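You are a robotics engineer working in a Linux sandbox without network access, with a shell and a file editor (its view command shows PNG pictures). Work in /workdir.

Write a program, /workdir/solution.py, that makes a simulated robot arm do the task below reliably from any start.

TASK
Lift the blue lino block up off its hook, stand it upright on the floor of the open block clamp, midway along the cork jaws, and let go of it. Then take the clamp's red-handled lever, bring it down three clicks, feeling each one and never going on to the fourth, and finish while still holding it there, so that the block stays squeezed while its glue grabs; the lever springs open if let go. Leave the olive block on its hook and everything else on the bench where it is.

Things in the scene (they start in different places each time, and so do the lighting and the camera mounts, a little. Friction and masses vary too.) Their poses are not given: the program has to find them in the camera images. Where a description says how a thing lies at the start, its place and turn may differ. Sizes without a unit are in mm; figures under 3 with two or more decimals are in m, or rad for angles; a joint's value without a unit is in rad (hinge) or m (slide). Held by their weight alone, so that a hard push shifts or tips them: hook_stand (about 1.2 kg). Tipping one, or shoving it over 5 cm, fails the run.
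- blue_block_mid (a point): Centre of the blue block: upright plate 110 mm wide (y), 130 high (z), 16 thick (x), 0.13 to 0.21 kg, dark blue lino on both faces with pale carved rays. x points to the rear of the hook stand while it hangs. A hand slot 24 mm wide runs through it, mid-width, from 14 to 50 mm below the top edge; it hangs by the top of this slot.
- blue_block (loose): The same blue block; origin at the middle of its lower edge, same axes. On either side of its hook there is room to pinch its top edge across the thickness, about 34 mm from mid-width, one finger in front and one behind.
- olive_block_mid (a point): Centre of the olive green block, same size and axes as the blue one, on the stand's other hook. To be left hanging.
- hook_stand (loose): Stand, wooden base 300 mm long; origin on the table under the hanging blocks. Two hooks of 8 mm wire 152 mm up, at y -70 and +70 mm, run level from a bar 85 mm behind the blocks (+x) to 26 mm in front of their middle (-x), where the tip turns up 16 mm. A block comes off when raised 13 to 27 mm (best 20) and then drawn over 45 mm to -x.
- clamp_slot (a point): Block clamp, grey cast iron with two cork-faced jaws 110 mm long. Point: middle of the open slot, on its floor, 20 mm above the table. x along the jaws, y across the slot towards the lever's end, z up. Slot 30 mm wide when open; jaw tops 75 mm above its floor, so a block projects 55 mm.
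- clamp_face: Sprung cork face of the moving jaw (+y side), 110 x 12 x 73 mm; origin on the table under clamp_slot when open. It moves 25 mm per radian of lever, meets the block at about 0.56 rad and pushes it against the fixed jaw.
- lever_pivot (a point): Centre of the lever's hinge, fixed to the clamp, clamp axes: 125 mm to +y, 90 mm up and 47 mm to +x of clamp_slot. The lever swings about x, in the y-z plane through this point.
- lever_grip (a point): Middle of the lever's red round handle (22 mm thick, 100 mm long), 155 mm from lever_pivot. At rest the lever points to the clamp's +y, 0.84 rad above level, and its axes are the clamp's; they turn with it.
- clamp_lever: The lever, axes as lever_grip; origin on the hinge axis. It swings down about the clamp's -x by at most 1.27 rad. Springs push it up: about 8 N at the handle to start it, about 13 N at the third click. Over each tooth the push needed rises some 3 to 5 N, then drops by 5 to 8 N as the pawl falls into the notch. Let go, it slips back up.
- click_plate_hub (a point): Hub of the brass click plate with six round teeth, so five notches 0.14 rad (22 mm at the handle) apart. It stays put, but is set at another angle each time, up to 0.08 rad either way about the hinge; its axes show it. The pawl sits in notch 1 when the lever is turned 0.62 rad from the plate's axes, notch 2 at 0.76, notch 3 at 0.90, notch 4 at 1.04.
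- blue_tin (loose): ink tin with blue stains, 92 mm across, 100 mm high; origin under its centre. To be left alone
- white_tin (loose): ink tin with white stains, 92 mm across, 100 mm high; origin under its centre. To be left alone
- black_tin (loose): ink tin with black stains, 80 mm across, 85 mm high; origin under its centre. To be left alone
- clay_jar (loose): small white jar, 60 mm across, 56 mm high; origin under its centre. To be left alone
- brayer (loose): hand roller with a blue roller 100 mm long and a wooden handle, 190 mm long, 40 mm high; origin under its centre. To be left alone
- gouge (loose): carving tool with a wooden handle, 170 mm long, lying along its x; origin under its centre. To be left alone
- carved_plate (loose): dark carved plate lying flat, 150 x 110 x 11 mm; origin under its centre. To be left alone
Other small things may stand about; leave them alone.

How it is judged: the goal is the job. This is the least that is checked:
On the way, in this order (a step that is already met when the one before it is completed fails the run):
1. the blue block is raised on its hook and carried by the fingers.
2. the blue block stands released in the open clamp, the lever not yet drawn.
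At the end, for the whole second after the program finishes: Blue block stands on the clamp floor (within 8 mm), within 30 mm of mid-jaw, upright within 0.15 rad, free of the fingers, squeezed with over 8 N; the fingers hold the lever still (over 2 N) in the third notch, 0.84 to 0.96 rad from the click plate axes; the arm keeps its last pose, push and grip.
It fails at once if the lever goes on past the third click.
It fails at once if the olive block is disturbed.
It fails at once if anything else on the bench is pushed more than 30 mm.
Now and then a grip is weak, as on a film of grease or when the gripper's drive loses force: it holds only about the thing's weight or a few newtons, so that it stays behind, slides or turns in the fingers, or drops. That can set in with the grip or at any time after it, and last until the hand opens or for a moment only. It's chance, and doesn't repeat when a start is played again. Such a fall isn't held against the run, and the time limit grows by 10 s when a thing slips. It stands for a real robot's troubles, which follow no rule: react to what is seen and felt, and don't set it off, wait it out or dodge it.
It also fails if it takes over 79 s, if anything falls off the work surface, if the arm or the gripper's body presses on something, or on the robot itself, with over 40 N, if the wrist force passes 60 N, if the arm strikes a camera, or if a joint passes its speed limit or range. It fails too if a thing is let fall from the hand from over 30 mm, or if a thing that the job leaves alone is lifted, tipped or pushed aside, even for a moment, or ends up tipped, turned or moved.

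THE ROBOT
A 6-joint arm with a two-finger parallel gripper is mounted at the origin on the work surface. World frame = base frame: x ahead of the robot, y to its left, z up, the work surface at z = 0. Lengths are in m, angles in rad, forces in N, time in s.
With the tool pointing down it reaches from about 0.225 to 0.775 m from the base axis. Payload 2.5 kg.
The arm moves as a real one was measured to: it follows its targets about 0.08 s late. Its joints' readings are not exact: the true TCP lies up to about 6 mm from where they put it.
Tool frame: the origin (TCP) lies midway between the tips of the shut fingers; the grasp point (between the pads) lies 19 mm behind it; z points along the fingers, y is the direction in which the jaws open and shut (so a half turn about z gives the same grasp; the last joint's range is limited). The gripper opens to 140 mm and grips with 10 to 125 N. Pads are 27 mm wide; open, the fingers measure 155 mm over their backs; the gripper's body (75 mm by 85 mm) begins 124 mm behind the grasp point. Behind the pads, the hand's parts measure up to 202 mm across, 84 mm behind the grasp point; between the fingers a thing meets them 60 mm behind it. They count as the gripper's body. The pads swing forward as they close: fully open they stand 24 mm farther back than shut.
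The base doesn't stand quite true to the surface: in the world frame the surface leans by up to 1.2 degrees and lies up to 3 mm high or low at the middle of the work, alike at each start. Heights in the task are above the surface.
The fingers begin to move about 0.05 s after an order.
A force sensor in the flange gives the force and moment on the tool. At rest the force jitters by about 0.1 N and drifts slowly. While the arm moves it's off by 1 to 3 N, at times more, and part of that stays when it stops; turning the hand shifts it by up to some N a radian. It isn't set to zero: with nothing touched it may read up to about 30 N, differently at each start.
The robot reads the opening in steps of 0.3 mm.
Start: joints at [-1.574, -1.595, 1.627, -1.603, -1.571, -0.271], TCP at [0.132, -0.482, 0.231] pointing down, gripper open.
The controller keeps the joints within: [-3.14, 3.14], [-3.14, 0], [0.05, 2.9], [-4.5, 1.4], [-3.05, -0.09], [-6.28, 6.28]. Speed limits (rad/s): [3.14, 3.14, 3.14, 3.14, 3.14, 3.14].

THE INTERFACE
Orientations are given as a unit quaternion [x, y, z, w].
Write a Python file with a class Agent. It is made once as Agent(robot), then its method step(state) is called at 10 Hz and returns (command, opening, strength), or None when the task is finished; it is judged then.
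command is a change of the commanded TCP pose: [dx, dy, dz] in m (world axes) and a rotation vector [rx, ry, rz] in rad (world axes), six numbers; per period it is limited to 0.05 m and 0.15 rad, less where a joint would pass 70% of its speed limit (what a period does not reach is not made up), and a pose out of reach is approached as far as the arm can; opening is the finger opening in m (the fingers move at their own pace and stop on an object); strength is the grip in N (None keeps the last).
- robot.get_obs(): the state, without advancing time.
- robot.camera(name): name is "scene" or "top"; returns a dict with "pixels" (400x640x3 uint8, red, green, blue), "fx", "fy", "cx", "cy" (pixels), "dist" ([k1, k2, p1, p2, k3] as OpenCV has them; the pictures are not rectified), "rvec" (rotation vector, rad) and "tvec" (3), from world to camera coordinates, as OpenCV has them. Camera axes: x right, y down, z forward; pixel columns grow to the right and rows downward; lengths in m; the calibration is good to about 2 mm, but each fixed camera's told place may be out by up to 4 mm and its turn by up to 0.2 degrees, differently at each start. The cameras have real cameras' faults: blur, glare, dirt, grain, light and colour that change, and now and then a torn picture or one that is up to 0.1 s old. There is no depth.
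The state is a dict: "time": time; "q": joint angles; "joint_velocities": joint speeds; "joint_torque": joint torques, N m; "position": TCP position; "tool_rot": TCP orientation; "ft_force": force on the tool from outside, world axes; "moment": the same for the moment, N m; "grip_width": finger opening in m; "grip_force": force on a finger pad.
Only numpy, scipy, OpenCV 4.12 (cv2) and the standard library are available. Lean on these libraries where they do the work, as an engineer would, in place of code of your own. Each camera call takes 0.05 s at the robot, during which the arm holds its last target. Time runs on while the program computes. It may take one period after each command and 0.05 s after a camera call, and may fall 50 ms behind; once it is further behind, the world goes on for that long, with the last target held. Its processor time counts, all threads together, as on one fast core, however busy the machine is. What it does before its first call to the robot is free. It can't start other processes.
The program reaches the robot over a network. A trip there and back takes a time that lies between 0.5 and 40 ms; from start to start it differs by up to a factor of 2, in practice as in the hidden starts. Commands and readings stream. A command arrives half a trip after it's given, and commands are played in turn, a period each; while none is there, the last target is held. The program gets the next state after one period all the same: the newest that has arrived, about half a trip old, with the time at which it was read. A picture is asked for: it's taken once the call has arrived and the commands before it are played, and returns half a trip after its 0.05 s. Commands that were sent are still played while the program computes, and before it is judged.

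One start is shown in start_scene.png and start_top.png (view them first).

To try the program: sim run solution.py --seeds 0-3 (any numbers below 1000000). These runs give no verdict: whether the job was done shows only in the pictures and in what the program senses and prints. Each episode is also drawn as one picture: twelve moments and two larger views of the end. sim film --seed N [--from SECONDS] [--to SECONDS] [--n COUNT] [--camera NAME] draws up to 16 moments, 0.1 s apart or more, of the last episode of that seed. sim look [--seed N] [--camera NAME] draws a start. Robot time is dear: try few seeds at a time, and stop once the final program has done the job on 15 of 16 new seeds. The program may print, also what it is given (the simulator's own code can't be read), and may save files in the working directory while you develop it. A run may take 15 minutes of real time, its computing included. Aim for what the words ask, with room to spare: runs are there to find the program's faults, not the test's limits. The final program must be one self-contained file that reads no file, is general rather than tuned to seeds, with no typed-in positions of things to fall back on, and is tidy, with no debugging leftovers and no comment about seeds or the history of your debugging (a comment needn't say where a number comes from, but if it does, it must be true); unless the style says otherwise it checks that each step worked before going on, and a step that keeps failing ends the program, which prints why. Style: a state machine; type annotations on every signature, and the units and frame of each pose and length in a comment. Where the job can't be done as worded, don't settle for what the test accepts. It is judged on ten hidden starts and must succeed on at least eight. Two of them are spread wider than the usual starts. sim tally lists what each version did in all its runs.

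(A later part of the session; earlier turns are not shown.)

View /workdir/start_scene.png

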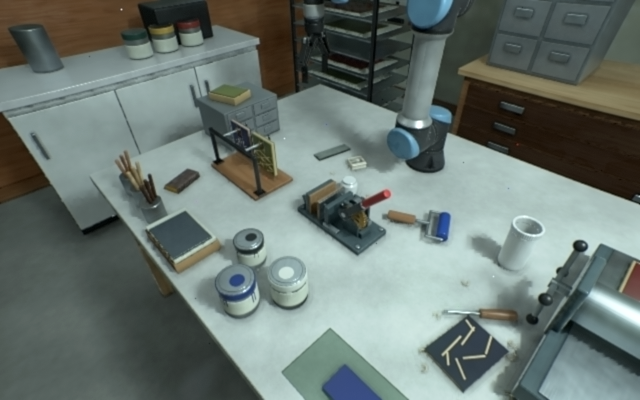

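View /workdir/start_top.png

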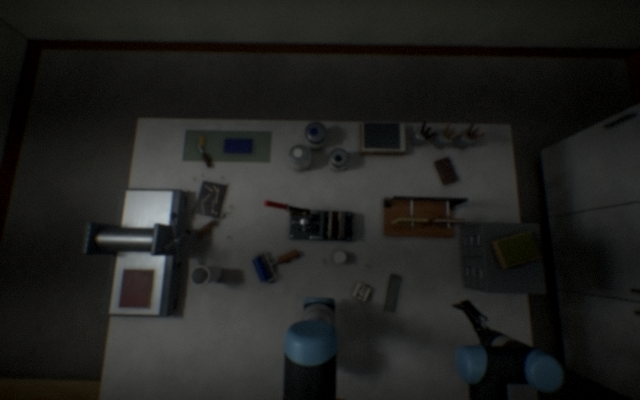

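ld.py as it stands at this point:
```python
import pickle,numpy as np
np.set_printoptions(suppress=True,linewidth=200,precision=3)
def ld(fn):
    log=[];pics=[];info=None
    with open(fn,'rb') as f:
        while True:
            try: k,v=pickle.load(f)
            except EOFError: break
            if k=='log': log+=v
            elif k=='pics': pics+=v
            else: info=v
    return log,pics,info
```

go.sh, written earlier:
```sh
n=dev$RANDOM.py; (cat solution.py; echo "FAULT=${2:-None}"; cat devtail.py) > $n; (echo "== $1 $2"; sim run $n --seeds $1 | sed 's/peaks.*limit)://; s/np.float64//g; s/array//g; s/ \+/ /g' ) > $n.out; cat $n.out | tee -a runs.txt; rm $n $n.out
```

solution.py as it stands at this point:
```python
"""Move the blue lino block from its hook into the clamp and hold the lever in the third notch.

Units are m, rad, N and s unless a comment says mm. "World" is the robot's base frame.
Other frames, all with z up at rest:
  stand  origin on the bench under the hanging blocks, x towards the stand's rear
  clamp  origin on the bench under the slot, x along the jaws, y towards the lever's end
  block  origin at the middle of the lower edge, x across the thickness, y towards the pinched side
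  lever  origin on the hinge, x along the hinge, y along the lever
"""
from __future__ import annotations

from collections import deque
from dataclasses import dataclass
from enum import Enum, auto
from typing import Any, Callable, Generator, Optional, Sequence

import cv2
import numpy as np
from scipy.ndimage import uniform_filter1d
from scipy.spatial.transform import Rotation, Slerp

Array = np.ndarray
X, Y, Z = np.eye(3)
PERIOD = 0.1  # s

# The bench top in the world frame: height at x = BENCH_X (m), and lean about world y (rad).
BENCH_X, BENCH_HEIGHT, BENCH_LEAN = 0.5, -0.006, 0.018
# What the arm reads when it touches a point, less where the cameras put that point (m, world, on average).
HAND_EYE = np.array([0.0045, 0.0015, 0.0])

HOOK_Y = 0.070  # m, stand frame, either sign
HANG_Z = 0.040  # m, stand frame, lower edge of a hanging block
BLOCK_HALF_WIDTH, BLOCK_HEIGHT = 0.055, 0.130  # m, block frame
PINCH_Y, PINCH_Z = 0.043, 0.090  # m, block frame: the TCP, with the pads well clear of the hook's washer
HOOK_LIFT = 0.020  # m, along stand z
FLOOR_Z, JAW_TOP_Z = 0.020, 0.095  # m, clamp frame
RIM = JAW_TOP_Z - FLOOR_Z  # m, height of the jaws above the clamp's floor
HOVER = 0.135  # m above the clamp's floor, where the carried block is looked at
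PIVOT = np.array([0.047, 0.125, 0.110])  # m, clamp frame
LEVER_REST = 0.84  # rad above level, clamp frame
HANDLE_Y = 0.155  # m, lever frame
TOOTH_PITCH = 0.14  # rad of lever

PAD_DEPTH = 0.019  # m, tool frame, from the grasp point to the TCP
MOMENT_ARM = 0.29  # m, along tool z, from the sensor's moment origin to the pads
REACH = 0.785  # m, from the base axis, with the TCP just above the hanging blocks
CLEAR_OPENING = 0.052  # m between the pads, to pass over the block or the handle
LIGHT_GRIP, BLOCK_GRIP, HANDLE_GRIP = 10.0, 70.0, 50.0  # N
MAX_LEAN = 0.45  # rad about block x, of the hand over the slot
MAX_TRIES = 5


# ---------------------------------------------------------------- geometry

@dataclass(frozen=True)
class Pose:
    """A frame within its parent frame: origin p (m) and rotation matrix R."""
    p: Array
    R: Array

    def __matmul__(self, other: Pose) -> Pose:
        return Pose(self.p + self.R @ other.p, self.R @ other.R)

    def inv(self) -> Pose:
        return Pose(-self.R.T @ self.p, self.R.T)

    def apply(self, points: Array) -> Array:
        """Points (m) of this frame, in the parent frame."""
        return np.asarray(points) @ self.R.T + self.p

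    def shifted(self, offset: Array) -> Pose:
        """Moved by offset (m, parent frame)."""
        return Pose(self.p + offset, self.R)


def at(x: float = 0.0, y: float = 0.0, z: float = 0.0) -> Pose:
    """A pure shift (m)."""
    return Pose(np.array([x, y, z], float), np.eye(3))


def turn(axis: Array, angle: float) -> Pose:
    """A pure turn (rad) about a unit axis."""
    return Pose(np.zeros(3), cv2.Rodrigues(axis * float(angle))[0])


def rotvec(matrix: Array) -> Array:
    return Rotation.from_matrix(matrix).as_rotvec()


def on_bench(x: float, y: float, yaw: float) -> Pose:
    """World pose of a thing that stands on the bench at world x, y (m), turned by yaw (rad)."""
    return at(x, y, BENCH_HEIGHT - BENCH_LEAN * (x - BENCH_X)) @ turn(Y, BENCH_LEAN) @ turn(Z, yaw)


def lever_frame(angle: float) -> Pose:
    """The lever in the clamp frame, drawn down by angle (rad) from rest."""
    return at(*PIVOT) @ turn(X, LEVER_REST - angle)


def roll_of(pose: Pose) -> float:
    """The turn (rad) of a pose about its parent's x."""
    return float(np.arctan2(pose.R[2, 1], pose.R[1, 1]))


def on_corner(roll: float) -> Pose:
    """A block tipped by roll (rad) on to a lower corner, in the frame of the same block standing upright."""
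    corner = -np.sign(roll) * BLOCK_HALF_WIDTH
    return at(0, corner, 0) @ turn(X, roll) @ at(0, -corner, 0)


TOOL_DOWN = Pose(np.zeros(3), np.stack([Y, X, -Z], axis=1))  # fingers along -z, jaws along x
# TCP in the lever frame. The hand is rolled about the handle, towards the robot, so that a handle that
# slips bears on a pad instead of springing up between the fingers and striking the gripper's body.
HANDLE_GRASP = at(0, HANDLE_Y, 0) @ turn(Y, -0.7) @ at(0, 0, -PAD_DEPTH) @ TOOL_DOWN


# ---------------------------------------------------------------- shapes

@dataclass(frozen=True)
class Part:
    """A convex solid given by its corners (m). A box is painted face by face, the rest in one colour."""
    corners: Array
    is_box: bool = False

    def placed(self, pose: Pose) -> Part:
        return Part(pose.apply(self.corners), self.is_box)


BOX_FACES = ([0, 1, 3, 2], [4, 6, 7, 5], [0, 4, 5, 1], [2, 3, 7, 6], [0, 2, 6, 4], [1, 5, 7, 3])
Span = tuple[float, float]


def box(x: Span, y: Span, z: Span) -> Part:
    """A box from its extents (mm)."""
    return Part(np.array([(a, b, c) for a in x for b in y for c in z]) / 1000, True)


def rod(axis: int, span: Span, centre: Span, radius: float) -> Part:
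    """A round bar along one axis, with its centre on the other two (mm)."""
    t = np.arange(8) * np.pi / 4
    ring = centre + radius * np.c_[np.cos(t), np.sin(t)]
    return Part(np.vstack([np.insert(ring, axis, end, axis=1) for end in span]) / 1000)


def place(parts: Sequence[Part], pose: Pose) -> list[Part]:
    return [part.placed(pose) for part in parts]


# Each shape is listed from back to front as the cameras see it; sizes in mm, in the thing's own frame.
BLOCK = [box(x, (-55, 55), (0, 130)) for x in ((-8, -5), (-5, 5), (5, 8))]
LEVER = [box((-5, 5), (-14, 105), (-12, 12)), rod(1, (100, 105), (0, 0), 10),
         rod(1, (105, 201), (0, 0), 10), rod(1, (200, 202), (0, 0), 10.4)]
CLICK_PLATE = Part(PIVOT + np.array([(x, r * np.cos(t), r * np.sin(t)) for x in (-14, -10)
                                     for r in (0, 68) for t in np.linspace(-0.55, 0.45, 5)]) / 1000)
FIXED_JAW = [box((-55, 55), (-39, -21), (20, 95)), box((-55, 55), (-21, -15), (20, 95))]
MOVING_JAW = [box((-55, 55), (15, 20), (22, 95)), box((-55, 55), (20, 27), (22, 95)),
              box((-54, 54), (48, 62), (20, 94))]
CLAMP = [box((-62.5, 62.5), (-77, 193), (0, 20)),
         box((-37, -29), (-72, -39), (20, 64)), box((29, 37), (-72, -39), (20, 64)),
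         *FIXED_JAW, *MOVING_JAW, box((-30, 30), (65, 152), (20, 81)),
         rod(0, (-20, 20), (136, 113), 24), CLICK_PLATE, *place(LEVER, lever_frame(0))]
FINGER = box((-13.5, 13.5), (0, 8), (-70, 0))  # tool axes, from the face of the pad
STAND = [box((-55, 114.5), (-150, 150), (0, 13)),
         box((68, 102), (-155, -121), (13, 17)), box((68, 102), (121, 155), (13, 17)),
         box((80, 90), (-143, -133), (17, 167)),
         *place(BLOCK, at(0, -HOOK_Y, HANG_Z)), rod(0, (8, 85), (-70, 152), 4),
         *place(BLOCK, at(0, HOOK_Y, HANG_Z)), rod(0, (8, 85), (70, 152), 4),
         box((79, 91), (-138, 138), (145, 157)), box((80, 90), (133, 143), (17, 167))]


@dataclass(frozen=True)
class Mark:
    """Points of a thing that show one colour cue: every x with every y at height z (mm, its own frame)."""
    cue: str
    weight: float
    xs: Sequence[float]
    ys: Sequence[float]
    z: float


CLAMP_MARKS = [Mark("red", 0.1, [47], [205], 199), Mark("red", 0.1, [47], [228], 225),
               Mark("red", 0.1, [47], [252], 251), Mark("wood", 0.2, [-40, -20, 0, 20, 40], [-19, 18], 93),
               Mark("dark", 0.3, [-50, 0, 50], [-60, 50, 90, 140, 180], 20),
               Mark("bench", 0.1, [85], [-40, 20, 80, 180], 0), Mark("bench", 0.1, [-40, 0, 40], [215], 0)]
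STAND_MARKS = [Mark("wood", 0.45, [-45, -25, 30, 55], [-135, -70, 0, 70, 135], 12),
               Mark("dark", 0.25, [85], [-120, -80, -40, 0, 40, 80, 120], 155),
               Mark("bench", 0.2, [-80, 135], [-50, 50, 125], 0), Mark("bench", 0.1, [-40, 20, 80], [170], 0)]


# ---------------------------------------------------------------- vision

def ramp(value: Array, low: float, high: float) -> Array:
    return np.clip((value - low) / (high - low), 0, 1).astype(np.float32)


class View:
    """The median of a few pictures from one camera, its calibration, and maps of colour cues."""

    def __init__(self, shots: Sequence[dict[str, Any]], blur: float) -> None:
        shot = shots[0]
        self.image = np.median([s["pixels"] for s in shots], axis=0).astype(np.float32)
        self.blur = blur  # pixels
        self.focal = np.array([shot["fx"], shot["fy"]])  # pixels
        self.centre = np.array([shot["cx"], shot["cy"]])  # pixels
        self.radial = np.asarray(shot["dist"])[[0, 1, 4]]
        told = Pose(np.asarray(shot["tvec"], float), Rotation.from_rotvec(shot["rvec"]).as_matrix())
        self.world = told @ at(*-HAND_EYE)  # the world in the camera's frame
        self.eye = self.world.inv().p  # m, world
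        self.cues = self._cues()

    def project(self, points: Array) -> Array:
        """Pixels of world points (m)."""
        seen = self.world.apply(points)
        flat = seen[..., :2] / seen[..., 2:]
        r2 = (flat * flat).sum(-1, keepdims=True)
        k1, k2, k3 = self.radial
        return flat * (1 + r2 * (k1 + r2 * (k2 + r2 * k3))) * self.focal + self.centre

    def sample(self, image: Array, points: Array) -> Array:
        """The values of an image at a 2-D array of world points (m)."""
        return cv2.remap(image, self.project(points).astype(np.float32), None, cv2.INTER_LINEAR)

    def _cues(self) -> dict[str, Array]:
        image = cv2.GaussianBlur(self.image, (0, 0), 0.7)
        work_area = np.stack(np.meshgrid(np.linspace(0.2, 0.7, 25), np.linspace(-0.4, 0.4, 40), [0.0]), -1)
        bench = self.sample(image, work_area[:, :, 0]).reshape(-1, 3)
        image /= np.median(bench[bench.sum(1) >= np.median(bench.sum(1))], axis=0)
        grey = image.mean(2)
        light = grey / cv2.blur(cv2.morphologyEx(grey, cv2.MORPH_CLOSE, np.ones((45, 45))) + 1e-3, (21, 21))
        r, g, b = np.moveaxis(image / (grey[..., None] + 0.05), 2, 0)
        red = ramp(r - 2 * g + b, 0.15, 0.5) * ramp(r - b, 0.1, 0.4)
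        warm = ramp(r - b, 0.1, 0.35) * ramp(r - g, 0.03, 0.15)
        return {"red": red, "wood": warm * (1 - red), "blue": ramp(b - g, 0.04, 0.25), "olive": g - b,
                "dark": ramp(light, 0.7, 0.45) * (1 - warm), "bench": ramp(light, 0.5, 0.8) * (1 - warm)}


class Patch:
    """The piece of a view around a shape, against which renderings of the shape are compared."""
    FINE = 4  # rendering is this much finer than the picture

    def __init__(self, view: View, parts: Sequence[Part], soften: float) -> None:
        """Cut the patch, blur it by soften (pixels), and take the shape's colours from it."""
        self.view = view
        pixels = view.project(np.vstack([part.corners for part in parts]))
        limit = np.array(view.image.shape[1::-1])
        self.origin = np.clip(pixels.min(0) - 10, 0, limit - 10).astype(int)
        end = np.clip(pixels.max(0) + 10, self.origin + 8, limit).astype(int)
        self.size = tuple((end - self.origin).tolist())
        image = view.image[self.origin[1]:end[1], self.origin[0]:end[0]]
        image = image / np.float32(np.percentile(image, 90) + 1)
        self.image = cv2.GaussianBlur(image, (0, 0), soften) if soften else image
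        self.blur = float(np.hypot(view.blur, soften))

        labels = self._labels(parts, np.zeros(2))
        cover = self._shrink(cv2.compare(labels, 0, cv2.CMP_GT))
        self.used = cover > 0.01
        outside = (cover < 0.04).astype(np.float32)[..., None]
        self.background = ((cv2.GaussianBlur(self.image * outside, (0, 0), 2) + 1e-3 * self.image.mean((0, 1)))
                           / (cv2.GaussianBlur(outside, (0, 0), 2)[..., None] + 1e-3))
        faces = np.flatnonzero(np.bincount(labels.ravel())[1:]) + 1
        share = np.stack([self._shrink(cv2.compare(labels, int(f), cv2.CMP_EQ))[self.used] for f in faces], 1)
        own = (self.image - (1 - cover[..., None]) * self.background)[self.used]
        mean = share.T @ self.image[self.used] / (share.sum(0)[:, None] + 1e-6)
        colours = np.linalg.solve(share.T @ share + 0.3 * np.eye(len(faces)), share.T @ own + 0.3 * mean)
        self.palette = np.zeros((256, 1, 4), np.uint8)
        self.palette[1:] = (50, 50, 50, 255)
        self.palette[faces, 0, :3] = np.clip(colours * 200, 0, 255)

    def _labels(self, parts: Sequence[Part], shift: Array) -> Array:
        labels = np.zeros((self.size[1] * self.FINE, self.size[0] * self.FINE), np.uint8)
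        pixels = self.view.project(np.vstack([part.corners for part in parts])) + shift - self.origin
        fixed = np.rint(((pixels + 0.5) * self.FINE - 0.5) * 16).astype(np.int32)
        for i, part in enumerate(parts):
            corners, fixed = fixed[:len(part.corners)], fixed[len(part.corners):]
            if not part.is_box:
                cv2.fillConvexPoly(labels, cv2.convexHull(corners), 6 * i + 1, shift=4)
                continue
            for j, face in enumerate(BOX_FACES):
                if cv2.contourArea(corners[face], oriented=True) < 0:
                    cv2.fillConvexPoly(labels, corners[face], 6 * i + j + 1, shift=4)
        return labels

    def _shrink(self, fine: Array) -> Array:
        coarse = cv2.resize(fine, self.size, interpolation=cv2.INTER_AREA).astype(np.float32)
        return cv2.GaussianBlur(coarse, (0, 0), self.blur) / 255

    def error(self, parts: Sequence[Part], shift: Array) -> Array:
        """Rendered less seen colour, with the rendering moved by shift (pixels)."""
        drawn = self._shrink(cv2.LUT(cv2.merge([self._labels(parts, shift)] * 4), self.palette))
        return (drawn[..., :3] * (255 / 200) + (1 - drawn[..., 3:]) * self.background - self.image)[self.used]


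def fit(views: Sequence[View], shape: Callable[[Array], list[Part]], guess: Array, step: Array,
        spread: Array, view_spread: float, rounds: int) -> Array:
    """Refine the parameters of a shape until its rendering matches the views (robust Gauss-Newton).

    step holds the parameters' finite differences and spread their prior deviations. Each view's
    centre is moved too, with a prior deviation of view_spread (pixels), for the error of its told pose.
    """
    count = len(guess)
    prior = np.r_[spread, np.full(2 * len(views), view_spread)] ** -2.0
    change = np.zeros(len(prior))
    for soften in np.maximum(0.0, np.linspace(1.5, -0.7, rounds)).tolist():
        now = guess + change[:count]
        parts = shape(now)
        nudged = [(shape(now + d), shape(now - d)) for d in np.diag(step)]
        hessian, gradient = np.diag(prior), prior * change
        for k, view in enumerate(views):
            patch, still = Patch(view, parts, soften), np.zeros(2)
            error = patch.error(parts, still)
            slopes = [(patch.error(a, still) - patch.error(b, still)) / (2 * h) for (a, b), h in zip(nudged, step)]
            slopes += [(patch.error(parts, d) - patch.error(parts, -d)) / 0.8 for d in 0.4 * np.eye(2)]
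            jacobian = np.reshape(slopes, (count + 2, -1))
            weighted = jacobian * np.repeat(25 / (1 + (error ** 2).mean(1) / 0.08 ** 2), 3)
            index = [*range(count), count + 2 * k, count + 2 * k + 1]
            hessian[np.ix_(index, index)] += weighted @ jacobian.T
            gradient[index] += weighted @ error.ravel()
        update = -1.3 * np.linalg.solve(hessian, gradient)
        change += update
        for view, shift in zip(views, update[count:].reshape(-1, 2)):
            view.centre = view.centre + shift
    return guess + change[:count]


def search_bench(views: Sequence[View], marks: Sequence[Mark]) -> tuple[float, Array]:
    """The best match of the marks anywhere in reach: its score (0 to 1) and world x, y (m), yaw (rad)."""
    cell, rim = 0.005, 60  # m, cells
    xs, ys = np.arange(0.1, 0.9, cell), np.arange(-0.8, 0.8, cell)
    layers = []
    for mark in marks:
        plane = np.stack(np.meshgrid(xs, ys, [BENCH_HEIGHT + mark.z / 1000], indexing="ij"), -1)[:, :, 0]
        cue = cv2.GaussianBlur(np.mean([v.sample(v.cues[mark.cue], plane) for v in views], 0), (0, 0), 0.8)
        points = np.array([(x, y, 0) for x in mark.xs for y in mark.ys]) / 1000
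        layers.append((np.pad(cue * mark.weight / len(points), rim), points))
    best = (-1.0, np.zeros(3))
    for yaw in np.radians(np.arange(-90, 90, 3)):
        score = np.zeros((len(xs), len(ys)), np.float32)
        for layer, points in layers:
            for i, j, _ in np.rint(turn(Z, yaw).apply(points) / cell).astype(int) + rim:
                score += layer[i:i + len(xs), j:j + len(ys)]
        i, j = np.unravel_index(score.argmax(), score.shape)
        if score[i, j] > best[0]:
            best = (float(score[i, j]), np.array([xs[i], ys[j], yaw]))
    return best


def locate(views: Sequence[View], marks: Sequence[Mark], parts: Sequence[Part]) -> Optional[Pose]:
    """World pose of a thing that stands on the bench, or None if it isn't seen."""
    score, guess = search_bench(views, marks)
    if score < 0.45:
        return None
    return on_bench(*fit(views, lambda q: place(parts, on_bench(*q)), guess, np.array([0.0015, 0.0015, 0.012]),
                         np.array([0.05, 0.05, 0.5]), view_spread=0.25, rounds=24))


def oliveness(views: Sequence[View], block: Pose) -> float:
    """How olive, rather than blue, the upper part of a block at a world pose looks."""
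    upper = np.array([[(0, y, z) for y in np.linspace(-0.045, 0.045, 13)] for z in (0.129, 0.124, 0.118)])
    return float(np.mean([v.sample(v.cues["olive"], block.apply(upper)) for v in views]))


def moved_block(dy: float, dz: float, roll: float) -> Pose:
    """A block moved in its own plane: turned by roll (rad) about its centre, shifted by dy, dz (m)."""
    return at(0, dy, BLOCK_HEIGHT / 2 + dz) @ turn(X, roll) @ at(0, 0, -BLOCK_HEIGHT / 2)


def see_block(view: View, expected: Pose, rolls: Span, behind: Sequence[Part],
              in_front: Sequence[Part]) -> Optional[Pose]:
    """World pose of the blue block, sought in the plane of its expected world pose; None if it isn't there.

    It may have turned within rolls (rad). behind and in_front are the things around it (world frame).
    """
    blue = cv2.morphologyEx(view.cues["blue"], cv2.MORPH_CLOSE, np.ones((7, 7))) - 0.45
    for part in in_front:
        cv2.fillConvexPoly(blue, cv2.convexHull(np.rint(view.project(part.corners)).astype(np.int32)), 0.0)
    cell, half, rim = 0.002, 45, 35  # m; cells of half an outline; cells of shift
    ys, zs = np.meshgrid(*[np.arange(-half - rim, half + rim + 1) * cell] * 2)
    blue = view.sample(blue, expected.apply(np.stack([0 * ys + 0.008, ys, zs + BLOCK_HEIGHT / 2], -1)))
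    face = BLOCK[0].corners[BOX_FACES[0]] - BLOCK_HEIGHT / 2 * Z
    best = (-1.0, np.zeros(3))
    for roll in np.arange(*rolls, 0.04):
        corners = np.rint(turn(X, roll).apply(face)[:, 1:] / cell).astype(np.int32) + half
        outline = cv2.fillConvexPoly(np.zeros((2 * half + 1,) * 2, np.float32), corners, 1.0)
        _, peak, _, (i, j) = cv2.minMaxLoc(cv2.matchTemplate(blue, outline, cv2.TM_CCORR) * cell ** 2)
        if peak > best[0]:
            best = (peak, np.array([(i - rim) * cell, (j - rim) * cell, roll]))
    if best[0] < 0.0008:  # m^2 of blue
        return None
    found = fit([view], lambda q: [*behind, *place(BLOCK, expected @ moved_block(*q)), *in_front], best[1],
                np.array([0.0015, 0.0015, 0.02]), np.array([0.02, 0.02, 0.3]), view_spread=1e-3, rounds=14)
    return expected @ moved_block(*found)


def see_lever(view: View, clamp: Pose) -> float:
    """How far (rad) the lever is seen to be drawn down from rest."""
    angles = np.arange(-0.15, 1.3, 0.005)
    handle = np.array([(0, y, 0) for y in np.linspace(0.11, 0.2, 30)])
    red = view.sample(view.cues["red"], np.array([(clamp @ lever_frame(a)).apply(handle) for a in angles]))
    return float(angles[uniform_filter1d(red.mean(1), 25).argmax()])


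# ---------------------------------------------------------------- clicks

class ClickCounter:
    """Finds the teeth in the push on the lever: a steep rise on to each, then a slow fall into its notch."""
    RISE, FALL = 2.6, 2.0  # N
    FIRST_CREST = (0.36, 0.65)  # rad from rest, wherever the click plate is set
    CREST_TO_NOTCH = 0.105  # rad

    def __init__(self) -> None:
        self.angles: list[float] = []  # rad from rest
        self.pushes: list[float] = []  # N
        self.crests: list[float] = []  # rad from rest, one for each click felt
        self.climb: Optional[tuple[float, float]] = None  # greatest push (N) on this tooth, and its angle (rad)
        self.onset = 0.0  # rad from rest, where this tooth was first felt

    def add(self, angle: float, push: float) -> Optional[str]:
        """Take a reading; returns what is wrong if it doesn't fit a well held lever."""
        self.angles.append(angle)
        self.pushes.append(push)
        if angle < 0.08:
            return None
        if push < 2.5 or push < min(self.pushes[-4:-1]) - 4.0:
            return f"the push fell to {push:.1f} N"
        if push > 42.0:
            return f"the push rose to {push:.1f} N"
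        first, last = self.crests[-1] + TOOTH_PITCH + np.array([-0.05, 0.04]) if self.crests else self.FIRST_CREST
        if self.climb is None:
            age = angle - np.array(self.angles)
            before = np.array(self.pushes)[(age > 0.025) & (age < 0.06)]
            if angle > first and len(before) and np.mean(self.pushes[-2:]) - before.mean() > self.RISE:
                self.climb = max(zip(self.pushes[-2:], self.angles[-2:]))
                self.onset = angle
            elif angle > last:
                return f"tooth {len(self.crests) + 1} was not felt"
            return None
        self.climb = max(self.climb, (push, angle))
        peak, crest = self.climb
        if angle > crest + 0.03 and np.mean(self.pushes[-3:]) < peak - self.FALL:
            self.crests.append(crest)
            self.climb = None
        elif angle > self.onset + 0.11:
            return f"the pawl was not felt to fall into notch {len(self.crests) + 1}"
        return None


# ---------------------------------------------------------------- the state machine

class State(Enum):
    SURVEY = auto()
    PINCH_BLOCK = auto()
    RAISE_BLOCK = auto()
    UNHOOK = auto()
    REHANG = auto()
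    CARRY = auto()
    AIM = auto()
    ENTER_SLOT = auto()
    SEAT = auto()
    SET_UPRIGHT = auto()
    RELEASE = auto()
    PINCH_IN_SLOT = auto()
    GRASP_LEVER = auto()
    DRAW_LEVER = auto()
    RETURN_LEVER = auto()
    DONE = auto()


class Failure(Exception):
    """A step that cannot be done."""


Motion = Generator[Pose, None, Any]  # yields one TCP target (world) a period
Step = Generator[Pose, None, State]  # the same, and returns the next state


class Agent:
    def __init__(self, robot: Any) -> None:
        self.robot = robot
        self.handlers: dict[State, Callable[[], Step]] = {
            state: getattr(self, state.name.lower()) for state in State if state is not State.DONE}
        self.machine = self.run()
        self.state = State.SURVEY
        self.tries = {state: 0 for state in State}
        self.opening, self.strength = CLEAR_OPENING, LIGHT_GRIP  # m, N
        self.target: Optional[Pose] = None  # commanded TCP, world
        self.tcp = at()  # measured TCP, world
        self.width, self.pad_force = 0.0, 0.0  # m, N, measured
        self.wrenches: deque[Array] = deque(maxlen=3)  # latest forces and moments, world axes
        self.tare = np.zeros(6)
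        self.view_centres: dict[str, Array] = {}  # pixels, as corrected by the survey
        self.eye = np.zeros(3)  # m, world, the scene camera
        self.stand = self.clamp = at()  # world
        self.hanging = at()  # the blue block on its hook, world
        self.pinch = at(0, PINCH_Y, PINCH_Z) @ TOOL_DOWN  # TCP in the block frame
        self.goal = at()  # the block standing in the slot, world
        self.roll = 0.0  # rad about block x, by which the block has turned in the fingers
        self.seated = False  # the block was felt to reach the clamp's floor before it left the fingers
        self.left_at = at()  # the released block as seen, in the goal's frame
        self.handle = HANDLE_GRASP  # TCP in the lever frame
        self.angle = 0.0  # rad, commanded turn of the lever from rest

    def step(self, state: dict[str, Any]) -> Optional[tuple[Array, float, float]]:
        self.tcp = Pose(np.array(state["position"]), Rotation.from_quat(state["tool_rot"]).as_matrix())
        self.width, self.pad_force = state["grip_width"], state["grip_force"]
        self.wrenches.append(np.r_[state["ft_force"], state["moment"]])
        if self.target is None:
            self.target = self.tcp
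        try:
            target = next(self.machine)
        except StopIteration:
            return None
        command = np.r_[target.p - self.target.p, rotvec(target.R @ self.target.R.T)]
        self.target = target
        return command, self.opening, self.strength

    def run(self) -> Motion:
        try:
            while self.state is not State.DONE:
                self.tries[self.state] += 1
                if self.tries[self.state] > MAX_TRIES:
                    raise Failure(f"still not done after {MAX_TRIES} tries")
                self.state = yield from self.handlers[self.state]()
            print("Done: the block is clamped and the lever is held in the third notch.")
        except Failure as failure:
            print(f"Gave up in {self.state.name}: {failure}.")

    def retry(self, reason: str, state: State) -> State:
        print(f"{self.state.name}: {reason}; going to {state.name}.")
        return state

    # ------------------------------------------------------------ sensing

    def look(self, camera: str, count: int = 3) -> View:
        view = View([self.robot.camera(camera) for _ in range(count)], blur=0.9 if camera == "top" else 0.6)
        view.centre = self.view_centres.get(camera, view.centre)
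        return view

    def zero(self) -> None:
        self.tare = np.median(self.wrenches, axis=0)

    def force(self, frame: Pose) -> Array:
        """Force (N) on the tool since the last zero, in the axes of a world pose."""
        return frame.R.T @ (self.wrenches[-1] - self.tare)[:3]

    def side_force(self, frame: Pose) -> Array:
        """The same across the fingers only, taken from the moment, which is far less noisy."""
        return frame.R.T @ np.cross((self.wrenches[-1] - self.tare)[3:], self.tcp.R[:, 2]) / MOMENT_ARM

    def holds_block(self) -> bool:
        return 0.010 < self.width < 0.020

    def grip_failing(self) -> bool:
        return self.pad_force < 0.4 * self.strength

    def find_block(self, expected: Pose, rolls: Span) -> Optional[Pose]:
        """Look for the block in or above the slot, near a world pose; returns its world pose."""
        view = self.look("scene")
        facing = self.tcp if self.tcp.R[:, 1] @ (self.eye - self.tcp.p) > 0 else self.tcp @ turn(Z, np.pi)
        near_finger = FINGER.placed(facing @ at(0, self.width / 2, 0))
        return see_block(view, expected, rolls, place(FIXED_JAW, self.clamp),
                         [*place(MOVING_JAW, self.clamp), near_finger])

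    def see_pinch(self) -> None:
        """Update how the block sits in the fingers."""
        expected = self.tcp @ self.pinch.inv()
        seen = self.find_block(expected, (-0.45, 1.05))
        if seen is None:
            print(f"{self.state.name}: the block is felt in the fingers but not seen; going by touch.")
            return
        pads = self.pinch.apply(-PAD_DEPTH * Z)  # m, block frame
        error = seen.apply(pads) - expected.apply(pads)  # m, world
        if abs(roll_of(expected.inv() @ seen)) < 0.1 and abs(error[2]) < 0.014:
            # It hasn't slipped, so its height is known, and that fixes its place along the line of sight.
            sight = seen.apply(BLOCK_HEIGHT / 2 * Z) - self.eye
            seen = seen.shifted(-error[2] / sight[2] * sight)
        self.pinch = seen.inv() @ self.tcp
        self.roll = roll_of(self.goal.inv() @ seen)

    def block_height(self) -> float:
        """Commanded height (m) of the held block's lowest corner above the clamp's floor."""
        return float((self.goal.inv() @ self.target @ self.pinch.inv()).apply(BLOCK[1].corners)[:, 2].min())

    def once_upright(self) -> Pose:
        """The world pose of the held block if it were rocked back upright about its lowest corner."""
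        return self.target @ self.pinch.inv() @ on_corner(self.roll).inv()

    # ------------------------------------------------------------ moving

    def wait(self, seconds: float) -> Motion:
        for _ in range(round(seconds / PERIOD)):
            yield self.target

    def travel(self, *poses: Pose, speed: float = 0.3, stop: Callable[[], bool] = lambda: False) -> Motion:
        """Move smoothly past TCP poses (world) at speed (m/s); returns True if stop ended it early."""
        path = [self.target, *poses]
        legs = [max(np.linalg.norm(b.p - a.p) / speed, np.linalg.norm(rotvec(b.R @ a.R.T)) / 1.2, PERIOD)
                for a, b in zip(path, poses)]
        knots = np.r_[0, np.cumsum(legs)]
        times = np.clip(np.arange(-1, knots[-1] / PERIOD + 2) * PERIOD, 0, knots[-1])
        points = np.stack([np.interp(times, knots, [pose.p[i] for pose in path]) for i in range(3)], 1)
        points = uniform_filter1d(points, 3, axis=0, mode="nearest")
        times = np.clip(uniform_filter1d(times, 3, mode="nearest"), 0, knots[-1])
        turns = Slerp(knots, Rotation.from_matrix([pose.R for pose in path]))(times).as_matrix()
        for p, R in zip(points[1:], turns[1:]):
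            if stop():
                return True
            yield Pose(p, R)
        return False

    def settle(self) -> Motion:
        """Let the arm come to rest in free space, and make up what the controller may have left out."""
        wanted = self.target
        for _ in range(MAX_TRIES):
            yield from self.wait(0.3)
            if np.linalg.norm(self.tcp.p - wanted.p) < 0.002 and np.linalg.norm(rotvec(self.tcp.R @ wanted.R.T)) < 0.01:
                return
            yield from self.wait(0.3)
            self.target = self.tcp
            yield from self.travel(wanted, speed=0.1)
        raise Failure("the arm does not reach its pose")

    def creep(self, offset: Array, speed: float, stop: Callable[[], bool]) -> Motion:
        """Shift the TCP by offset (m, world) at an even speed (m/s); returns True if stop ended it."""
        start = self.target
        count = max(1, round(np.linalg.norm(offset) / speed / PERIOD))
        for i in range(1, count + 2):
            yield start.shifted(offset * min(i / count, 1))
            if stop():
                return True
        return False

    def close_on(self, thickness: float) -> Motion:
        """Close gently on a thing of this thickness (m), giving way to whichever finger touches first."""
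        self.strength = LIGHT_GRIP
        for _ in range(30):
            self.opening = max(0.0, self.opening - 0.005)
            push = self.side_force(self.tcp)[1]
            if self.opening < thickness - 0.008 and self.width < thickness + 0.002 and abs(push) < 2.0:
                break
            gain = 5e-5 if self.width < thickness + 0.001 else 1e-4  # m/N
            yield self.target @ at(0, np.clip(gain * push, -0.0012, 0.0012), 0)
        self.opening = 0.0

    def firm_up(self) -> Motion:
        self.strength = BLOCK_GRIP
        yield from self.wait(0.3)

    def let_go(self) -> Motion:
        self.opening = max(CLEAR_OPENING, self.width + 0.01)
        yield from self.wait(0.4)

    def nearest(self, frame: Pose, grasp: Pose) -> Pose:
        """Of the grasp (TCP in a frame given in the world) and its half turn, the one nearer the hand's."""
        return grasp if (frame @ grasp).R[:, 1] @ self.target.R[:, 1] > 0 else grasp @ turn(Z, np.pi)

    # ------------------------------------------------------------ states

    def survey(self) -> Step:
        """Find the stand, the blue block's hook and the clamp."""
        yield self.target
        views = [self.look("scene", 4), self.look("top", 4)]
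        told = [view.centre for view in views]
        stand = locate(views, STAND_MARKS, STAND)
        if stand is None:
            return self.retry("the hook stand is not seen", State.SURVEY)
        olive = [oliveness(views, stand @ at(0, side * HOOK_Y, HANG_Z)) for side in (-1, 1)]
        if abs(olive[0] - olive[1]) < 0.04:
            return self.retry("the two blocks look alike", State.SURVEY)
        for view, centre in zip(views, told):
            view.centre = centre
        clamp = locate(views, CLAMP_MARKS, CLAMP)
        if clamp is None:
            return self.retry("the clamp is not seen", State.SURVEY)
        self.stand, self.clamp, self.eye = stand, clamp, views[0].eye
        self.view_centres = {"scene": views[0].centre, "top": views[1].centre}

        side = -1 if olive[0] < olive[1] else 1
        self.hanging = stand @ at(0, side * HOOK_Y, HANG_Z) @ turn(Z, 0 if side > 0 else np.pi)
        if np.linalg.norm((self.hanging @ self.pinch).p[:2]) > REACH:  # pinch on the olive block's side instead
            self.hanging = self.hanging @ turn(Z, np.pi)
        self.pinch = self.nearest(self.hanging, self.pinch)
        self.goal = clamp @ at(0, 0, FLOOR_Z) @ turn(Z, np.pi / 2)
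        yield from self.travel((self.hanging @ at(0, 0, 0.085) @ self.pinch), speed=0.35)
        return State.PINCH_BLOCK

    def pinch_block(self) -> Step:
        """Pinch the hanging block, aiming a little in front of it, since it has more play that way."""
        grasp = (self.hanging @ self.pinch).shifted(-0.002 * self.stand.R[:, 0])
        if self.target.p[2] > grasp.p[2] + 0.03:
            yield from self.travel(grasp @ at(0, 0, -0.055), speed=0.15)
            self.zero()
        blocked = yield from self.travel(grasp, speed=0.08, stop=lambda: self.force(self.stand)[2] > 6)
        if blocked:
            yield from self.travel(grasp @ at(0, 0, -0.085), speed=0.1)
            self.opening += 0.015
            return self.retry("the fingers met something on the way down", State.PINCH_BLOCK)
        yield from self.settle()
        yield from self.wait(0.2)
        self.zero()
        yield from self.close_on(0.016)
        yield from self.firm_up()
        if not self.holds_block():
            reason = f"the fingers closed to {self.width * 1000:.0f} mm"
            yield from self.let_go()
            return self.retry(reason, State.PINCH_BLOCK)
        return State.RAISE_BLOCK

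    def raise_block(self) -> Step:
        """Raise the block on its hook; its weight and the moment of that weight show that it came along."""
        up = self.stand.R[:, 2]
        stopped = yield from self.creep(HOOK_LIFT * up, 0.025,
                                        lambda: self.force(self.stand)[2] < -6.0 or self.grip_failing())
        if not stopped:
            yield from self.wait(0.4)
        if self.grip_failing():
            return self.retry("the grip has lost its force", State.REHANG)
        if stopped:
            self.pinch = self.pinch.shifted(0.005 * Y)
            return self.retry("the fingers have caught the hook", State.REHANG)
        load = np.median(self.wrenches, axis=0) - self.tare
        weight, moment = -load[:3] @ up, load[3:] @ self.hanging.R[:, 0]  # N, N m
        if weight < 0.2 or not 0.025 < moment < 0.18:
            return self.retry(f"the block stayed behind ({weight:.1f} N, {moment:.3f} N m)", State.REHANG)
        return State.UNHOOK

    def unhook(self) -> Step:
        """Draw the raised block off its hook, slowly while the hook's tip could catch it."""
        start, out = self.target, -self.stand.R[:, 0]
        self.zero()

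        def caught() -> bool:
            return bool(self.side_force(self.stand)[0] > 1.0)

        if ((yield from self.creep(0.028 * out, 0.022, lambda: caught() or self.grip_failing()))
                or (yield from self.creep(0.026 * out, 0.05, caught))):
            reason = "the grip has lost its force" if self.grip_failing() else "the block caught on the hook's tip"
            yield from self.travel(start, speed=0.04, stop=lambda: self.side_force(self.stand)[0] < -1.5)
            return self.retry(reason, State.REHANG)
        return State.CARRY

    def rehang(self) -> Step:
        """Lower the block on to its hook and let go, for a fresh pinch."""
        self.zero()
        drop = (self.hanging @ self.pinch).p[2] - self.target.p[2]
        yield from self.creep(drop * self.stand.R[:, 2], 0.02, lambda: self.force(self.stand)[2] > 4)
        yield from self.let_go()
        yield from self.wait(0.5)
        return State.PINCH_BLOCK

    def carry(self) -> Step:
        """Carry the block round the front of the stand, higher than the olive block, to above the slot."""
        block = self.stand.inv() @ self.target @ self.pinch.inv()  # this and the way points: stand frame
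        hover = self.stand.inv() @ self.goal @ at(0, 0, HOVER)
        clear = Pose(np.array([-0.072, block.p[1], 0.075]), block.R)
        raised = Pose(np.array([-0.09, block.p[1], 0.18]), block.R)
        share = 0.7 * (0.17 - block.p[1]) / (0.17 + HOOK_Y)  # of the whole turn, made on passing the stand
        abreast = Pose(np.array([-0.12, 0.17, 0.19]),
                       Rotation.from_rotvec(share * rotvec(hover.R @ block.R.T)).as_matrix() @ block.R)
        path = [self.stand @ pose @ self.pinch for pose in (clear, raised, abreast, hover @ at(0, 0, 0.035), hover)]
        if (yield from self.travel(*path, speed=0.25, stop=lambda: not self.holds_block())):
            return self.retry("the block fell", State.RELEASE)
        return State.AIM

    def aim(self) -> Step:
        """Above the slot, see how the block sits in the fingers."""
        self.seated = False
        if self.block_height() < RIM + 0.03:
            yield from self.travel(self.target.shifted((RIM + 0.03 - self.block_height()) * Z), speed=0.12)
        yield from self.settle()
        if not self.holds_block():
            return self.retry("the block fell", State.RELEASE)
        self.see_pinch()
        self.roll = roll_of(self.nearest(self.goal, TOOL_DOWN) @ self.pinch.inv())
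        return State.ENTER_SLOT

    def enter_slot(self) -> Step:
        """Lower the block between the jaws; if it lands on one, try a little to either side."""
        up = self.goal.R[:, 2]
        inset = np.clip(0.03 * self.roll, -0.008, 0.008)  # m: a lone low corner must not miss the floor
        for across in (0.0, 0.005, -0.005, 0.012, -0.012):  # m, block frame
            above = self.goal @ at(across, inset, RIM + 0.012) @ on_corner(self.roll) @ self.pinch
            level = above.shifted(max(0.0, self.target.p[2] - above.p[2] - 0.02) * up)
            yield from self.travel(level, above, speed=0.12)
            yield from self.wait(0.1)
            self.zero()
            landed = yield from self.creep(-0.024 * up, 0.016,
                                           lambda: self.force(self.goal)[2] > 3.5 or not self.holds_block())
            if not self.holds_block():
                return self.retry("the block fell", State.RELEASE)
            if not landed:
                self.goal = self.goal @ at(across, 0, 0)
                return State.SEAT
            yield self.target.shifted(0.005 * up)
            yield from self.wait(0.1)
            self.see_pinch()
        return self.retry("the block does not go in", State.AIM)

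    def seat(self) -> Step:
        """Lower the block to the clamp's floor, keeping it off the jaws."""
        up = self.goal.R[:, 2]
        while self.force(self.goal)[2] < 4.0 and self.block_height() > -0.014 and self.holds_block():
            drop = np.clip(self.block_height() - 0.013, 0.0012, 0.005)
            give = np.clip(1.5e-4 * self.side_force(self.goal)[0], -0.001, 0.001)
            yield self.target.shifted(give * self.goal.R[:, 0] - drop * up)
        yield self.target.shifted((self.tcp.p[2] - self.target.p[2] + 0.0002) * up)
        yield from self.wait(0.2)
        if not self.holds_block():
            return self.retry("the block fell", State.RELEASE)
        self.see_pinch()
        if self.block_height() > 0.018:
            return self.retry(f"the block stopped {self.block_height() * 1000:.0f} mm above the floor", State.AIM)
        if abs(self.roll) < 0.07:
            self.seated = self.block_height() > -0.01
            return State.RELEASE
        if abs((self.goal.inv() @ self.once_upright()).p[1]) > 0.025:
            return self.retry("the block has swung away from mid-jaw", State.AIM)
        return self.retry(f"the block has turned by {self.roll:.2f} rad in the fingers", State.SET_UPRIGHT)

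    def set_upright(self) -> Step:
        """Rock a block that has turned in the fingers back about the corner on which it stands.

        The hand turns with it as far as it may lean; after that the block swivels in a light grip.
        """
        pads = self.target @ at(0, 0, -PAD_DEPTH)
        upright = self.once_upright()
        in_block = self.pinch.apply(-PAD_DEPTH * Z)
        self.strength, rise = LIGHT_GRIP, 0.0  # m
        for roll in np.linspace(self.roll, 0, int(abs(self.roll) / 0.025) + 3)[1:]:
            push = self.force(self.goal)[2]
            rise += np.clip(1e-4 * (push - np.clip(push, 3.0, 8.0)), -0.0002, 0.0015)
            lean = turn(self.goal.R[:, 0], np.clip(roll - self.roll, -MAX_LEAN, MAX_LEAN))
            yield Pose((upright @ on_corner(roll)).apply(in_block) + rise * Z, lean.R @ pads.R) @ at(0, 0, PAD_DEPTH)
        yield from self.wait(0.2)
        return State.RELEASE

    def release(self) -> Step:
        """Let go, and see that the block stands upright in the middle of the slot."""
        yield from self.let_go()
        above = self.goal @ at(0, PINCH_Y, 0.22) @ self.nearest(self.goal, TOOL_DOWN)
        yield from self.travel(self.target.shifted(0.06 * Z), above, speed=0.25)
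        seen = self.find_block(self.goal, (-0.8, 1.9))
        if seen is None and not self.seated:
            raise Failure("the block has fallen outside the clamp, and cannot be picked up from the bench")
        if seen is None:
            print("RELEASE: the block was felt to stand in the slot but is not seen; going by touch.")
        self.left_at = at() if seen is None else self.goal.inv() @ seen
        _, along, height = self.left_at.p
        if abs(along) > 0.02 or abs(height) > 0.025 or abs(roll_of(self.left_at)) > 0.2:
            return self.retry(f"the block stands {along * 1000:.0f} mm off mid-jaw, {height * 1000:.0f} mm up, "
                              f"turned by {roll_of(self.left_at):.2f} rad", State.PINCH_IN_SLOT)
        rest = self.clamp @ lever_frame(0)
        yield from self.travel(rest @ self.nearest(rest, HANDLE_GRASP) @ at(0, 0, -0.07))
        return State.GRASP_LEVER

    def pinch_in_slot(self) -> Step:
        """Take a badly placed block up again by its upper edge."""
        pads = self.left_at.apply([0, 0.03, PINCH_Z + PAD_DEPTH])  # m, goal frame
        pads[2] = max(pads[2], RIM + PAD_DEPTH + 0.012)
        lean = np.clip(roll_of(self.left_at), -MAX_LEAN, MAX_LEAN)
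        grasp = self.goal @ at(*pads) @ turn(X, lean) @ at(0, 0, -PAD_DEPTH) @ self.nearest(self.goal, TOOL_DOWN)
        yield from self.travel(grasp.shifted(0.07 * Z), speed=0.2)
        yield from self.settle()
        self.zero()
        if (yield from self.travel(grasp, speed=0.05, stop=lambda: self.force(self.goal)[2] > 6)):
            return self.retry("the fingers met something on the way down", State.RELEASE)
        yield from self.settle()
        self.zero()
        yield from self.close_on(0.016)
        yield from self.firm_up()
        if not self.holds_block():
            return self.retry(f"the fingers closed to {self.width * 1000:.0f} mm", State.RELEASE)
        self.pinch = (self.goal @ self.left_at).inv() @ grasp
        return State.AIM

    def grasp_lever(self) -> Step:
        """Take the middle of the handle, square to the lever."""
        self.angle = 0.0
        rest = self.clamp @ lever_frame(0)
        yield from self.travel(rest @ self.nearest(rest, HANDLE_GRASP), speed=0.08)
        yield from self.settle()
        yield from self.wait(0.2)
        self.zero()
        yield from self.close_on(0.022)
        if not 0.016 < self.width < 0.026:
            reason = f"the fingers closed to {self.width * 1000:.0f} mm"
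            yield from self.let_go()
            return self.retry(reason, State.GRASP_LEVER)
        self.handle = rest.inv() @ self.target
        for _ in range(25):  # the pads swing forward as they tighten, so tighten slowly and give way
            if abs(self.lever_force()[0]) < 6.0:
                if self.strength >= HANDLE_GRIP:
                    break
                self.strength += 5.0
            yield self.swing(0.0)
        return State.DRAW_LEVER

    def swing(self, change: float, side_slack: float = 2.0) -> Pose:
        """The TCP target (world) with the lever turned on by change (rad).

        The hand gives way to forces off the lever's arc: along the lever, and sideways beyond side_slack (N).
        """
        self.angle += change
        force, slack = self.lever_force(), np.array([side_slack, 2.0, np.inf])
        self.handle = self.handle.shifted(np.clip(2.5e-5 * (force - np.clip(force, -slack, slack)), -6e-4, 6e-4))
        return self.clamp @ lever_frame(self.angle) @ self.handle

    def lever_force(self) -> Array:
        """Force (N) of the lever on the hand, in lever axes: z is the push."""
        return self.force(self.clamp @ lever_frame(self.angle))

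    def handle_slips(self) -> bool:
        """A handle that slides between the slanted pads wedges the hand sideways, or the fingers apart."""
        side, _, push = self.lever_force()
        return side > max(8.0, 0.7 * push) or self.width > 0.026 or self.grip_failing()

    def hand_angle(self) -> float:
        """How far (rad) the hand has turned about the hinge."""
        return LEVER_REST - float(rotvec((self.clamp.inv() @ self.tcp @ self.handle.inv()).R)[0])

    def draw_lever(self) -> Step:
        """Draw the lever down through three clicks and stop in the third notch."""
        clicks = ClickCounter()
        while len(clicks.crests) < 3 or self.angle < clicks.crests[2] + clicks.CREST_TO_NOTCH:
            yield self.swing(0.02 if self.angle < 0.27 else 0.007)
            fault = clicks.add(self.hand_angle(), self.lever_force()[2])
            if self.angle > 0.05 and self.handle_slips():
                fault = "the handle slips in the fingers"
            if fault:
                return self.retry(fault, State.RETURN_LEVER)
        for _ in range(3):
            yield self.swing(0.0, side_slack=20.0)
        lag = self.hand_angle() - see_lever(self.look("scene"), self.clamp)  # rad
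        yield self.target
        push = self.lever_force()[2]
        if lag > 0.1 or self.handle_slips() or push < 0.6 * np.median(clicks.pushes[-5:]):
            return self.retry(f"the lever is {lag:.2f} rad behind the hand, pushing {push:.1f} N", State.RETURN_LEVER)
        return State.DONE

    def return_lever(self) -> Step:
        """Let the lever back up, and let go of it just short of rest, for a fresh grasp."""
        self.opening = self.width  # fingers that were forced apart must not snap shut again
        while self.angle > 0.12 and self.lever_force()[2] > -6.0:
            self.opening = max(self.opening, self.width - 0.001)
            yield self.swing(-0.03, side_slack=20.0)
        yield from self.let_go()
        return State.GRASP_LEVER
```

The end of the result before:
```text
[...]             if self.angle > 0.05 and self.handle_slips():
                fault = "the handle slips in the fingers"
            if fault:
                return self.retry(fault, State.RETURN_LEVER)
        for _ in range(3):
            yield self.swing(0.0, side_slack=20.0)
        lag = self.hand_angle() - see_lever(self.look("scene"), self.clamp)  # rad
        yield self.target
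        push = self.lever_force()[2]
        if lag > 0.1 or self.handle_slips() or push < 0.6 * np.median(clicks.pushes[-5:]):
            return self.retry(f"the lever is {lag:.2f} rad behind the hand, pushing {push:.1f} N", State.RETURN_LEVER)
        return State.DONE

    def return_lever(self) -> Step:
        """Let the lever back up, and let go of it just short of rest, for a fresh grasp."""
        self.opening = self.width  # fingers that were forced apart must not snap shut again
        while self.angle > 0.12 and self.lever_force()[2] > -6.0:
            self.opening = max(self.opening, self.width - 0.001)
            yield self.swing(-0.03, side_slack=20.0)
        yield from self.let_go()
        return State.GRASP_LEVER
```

```bash
cd /workdir; cat > e8.py <<'E'
exec(open('ed.py').read())
rep('''for a fresh pinch."""
        self.zero()
''','''for a fresh pinch."""
''')
s=s.replace("self.retry(","self.divert(").replace('''def retry(self, reason: str, state: State) -> State:
''','''def divert(self, reason: str, state: State) -> State:
''')
rep('''            print("Done: the block is clamped and the lever is held in the third notch.")
''','')
rep('''        return State.DONE
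''','''        print(f"Done: felt teeth at {np.round(clicks.crests, 2)} rad; holding the lever in the third notch, "
              f"at {self.hand_angle():.2f} rad, with {push:.0f} N.")
        return State.DONE
''')
s=s.replace('''                              f"turned by''','''                               f"turned by''')
open('solution.py','w').write(s)
E
python3 e8.py; cat > t6.py <<'E'
from solution import *; from ld import ld; import glob,sys
for fn in sys.argv[1:]:
    log,pics,info=ld(fn); st=Pose(*info['F'][1][::-1]); hang=Pose(*info['hanging'])
    if not any(p[0]=='DRAW_LEVER' for p in pics): continue
    side=-np.sign(st.inv().apply(hang.p)[1]); out=[]
    A=View([p[3] for p in pics if p[0]=='SURVEY' and p[2]=='scene'],.6); B=View([p[3] for p in pics if p[0]=='DRAW_LEVER'][-2:],.6)
    for P in([.085,-.138,.12],[.085,.138,.12],[0,side*.07,.14]):
        u=tuple(A.project(st.apply(P)).tolist()); a,b=[cv2.getRectSubPix(v.image.mean(2),(w,w),u) for v,w in((A,15),(B,21))]
        r=cv2.matchTemplate(cv2.resize(b,None,fx=8,fy=8,interpolation=2),cv2.resize(a,None,fx=8,fy=8,interpolation=2),cv2.TM_CCOEFF_NORMED); _,m,_,l=cv2.minMaxLoc(r); out.append(((np.array(l)-24)/8).round(1).tolist())
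    L=[l for l in log if l['tag'] in('PINCH_BLOCK','RAISE_BLOCK','UNHOOK') and l['grip_width']<.045]; m0=L[0]['moment']
    F=np.array([st.R.T@np.cross(l['moment']-m0,-Z)/.29 for l in L]); print(fn,out,F[:,0].min().round(1),F[:,0].max().round(1))
E
python3 t6.py data/e149* data/e155* data/e156*
```

```bash
cd /workdir; bash go.sh 7-7 "('DRAW_LEVER',75,3,.045)" & bash go.sh 12-12 "('ENTER_SLOT',6,999,.01593)" & bash go.sh 3-3 "('UNHOOK',8,999,.0159); REACH=.5" & bash go.sh 0-0 "('DRAW_LEVER',40,999,-.05)"; wait
```

```text
data/e149517_65.pkl [[0.0, 0.0], [0.1, 0.1], [0.0, 0.0]] -1.1 5.4
data/e149518_3.pkl [[0.1, 0.1], [-0.4, -0.1], [0.0, -0.4]] -1.4 1.9
data/e149519_89.pkl [[-0.1, -0.1], [0.2, 0.1], [0.0, 0.0]] -0.5 0.5
data/e149520_54.pkl [[0.0, 0.0], [0.1, 3.0], [0.0, 0.0]] -0.8 3.5
data/e149935_33.pkl [[0.0, 0.0], [0.1, 3.0], [-0.1, 0.0]] -0.9 1.5
data/e149945_63.pkl [[0.0, 0.0], [0.0, 0.5], [0.0, -0.1]] -0.9 1.3
data/e149945_92.pkl [[0.0, 0.1], [0.2, 3.0], [-0.1, 0.0]] -2.5 0.6
data/e149958_73.pkl [[0.0, 0.0], [0.0, 2.5], [0.0, 0.0]] -0.6 2.6
data/e155433_10.pkl [[0.0, 0.0], [-0.6, -2.2], [-0.1, -0.1]] -0.6 0.9
data/e155433_25.pkl [[0.0, 0.0], [0.1, 1.1], [0.0, 0.0]] -1.0 0.9
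data/e155434_7.pkl [[0.0, 0.0], [0.1, 0.0], [0.0, 0.0]] -0.3 0.7
data/e156125_15.pkl [[0.0, 0.0], [0.0, 3.0], [0.0, 0.0]] -0.5 0.9
data/e156125_60.pkl [[0.0, 0.0], [0.0, 2.2], [0.0, 0.0]] -0.7 1.1
data/e156125_85.pkl [[0.0, 0.0], [-0.5, -2.4], [-0.2, 0.0]] -0.6 0.9
data/e156125_87.pkl [[0.0, 0.0], [0.1, 3.0], [0.0, 0.0]] -2.2 1.1
```

```text
== 3-3 ('UNHOOK',8,999,.0159); REACH=.5
seed 3: ran (46.91 s, 3.47 s of it while the program computed)
 {'wrist_N': 24.46, 'joint_speed': 0.37}
 printed:
 /workdir/data/e158956_31.pkl
 UNHOOK: the grip has lost its force; going to REHANG.
 SEAT: the block has turned by 0.09 rad in the fingers; going to SET_UPRIGHT.
 Done: felt teeth at [0.56 0.69 0.84] rad; holding the lever in the third notch, at 0.94 rad, with 17 N.
 SURVEY 0.0, PINCH_BLOCK 4.5, RAISE_BLOCK 7.5, UNHOOK 8.8, REHANG 10.4, PINCH_BLOCK 11.8, RAISE_BLOCK 13.8, UNHOOK 15.1, CARRY 17.1, AIM 20.4, ENTER_SLOT 20.7, SEAT 23.5, SET_UPRIGHT 26.3, RELEASE 27.5, GRASP_LEVER 30.8, DRAW_LEVER 34.1, DONE 45.6
 ['AIM 9,4,0.10', 'SEAT -1,-1,-0.01', 'RELEASE 1,-3,0.00'] angle 0.943
seed 3 drawn, picture: /workdir/pics/film_44_3.png
1 run
== 0-0 ('DRAW_LEVER',40,999,-.05)
seed 0: ran (47.03 s, 3.62 s of it while the program computed)
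 {'wrist_N': 23.11, 'joint_speed': 0.38}
 printed:
 /workdir/data/e158955_34.pkl
 DRAW_LEVER: the handle slips in the fingers; going to RETURN_LEVER.
 Done: felt teeth at [0.43 0.57 0.71] rad; holding the lever in the third notch, at 0.82 rad, with 19 N.
 SURVEY 0.0, PINCH_BLOCK 5.2, RAISE_BLOCK 8.2, UNHOOK 9.4, CARRY 11.4, AIM 14.1, ENTER_SLOT 14.3, SEAT 17.3, RELEASE 19.7, GRASP_LEVER 23.6, DRAW_LEVER 27.2, RETURN_LEVER 31.3, GRASP_LEVER 32.9, DRAW_LEVER 36.0, DONE 45.7
 ['AIM -3,6,-0.00', 'SEAT 0,-1,-0.01', 'RELEASE -2,1,-0.01'] angle 0.816
seed 0 drawn, picture: /workdir/pics/film_43_0.png
1 run
== 12-12 ('ENTER_SLOT',6,999,.01593)
seed 12: ran (47.09 s, 4.18 s of it while the program computed)
 {'wrist_N': 20.76, 'joint_speed': 0.67}
 printed:
 /workdir/data/e158955_15.pkl
 SEAT: the block has swung away from mid-jaw; going to AIM.
 SEAT: the block has turned by 0.59 rad in the fingers; going to SET_UPRIGHT.
 Done: felt teeth at [0.49 0.63 0.78] rad; holding the lever in the third notch, at 0.89 rad, with 13 N.
 SURVEY 0.0, PINCH_BLOCK 4.8, RAISE_BLOCK 7.8, UNHOOK 9.1, CARRY 11.1, AIM 13.5, ENTER_SLOT 13.8, SEAT 16.7, AIM 17.4, ENTER_SLOT 19.3, SEAT 22.5, SET_UPRIGHT 24.9, RELEASE 28.1, GRASP_LEVER 31.6, DRAW_LEVER 35.1, DONE 45.8
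 ['AIM -1,-2,0.00', 'SEAT 73,-14,0.58', 'AIM 1,-0,-0.00', 'SEAT 1,-0,0.01', 'RELEASE 7,-0,-0.02'] angle 0.889
seed 12 drawn, picture: /workdir/pics/film_46_12.png
1 run
== 7-7 ('DRAW_LEVER',75,3,.045)
seed 7: ran (52.1 s, 3.48 s of it while the program computed)
 {'wrist_N': 23.73, 'joint_speed': 0.4}
 printed:
 /workdir/data/e158956_61.pkl
 DRAW_LEVER: the handle slips in the fingers; going to RETURN_LEVER.
 Done: felt teeth at [0.5 0.64 0.78] rad; holding the lever in the third notch, at 0.88 rad, with 17 N.
 SURVEY 0.0, PINCH_BLOCK 5.1, RAISE_BLOCK 8.1, UNHOOK 9.4, CARRY 11.4, AIM 14.0, ENTER_SLOT 14.3, SEAT 17.2, RELEASE 19.6, GRASP_LEVER 23.5, DRAW_LEVER 27.2, RETURN_LEVER 34.8, GRASP_LEVER 37.2, DRAW_LEVER 40.1, DONE 50.8
 ['AIM 1,6,-0.01', 'SEAT 1,-3,0.01', 'RELEASE -1,-1,-0.01'] angle 0.88
seed 7 drawn, picture: /workdir/pics/film_45_7.png
1 run
```

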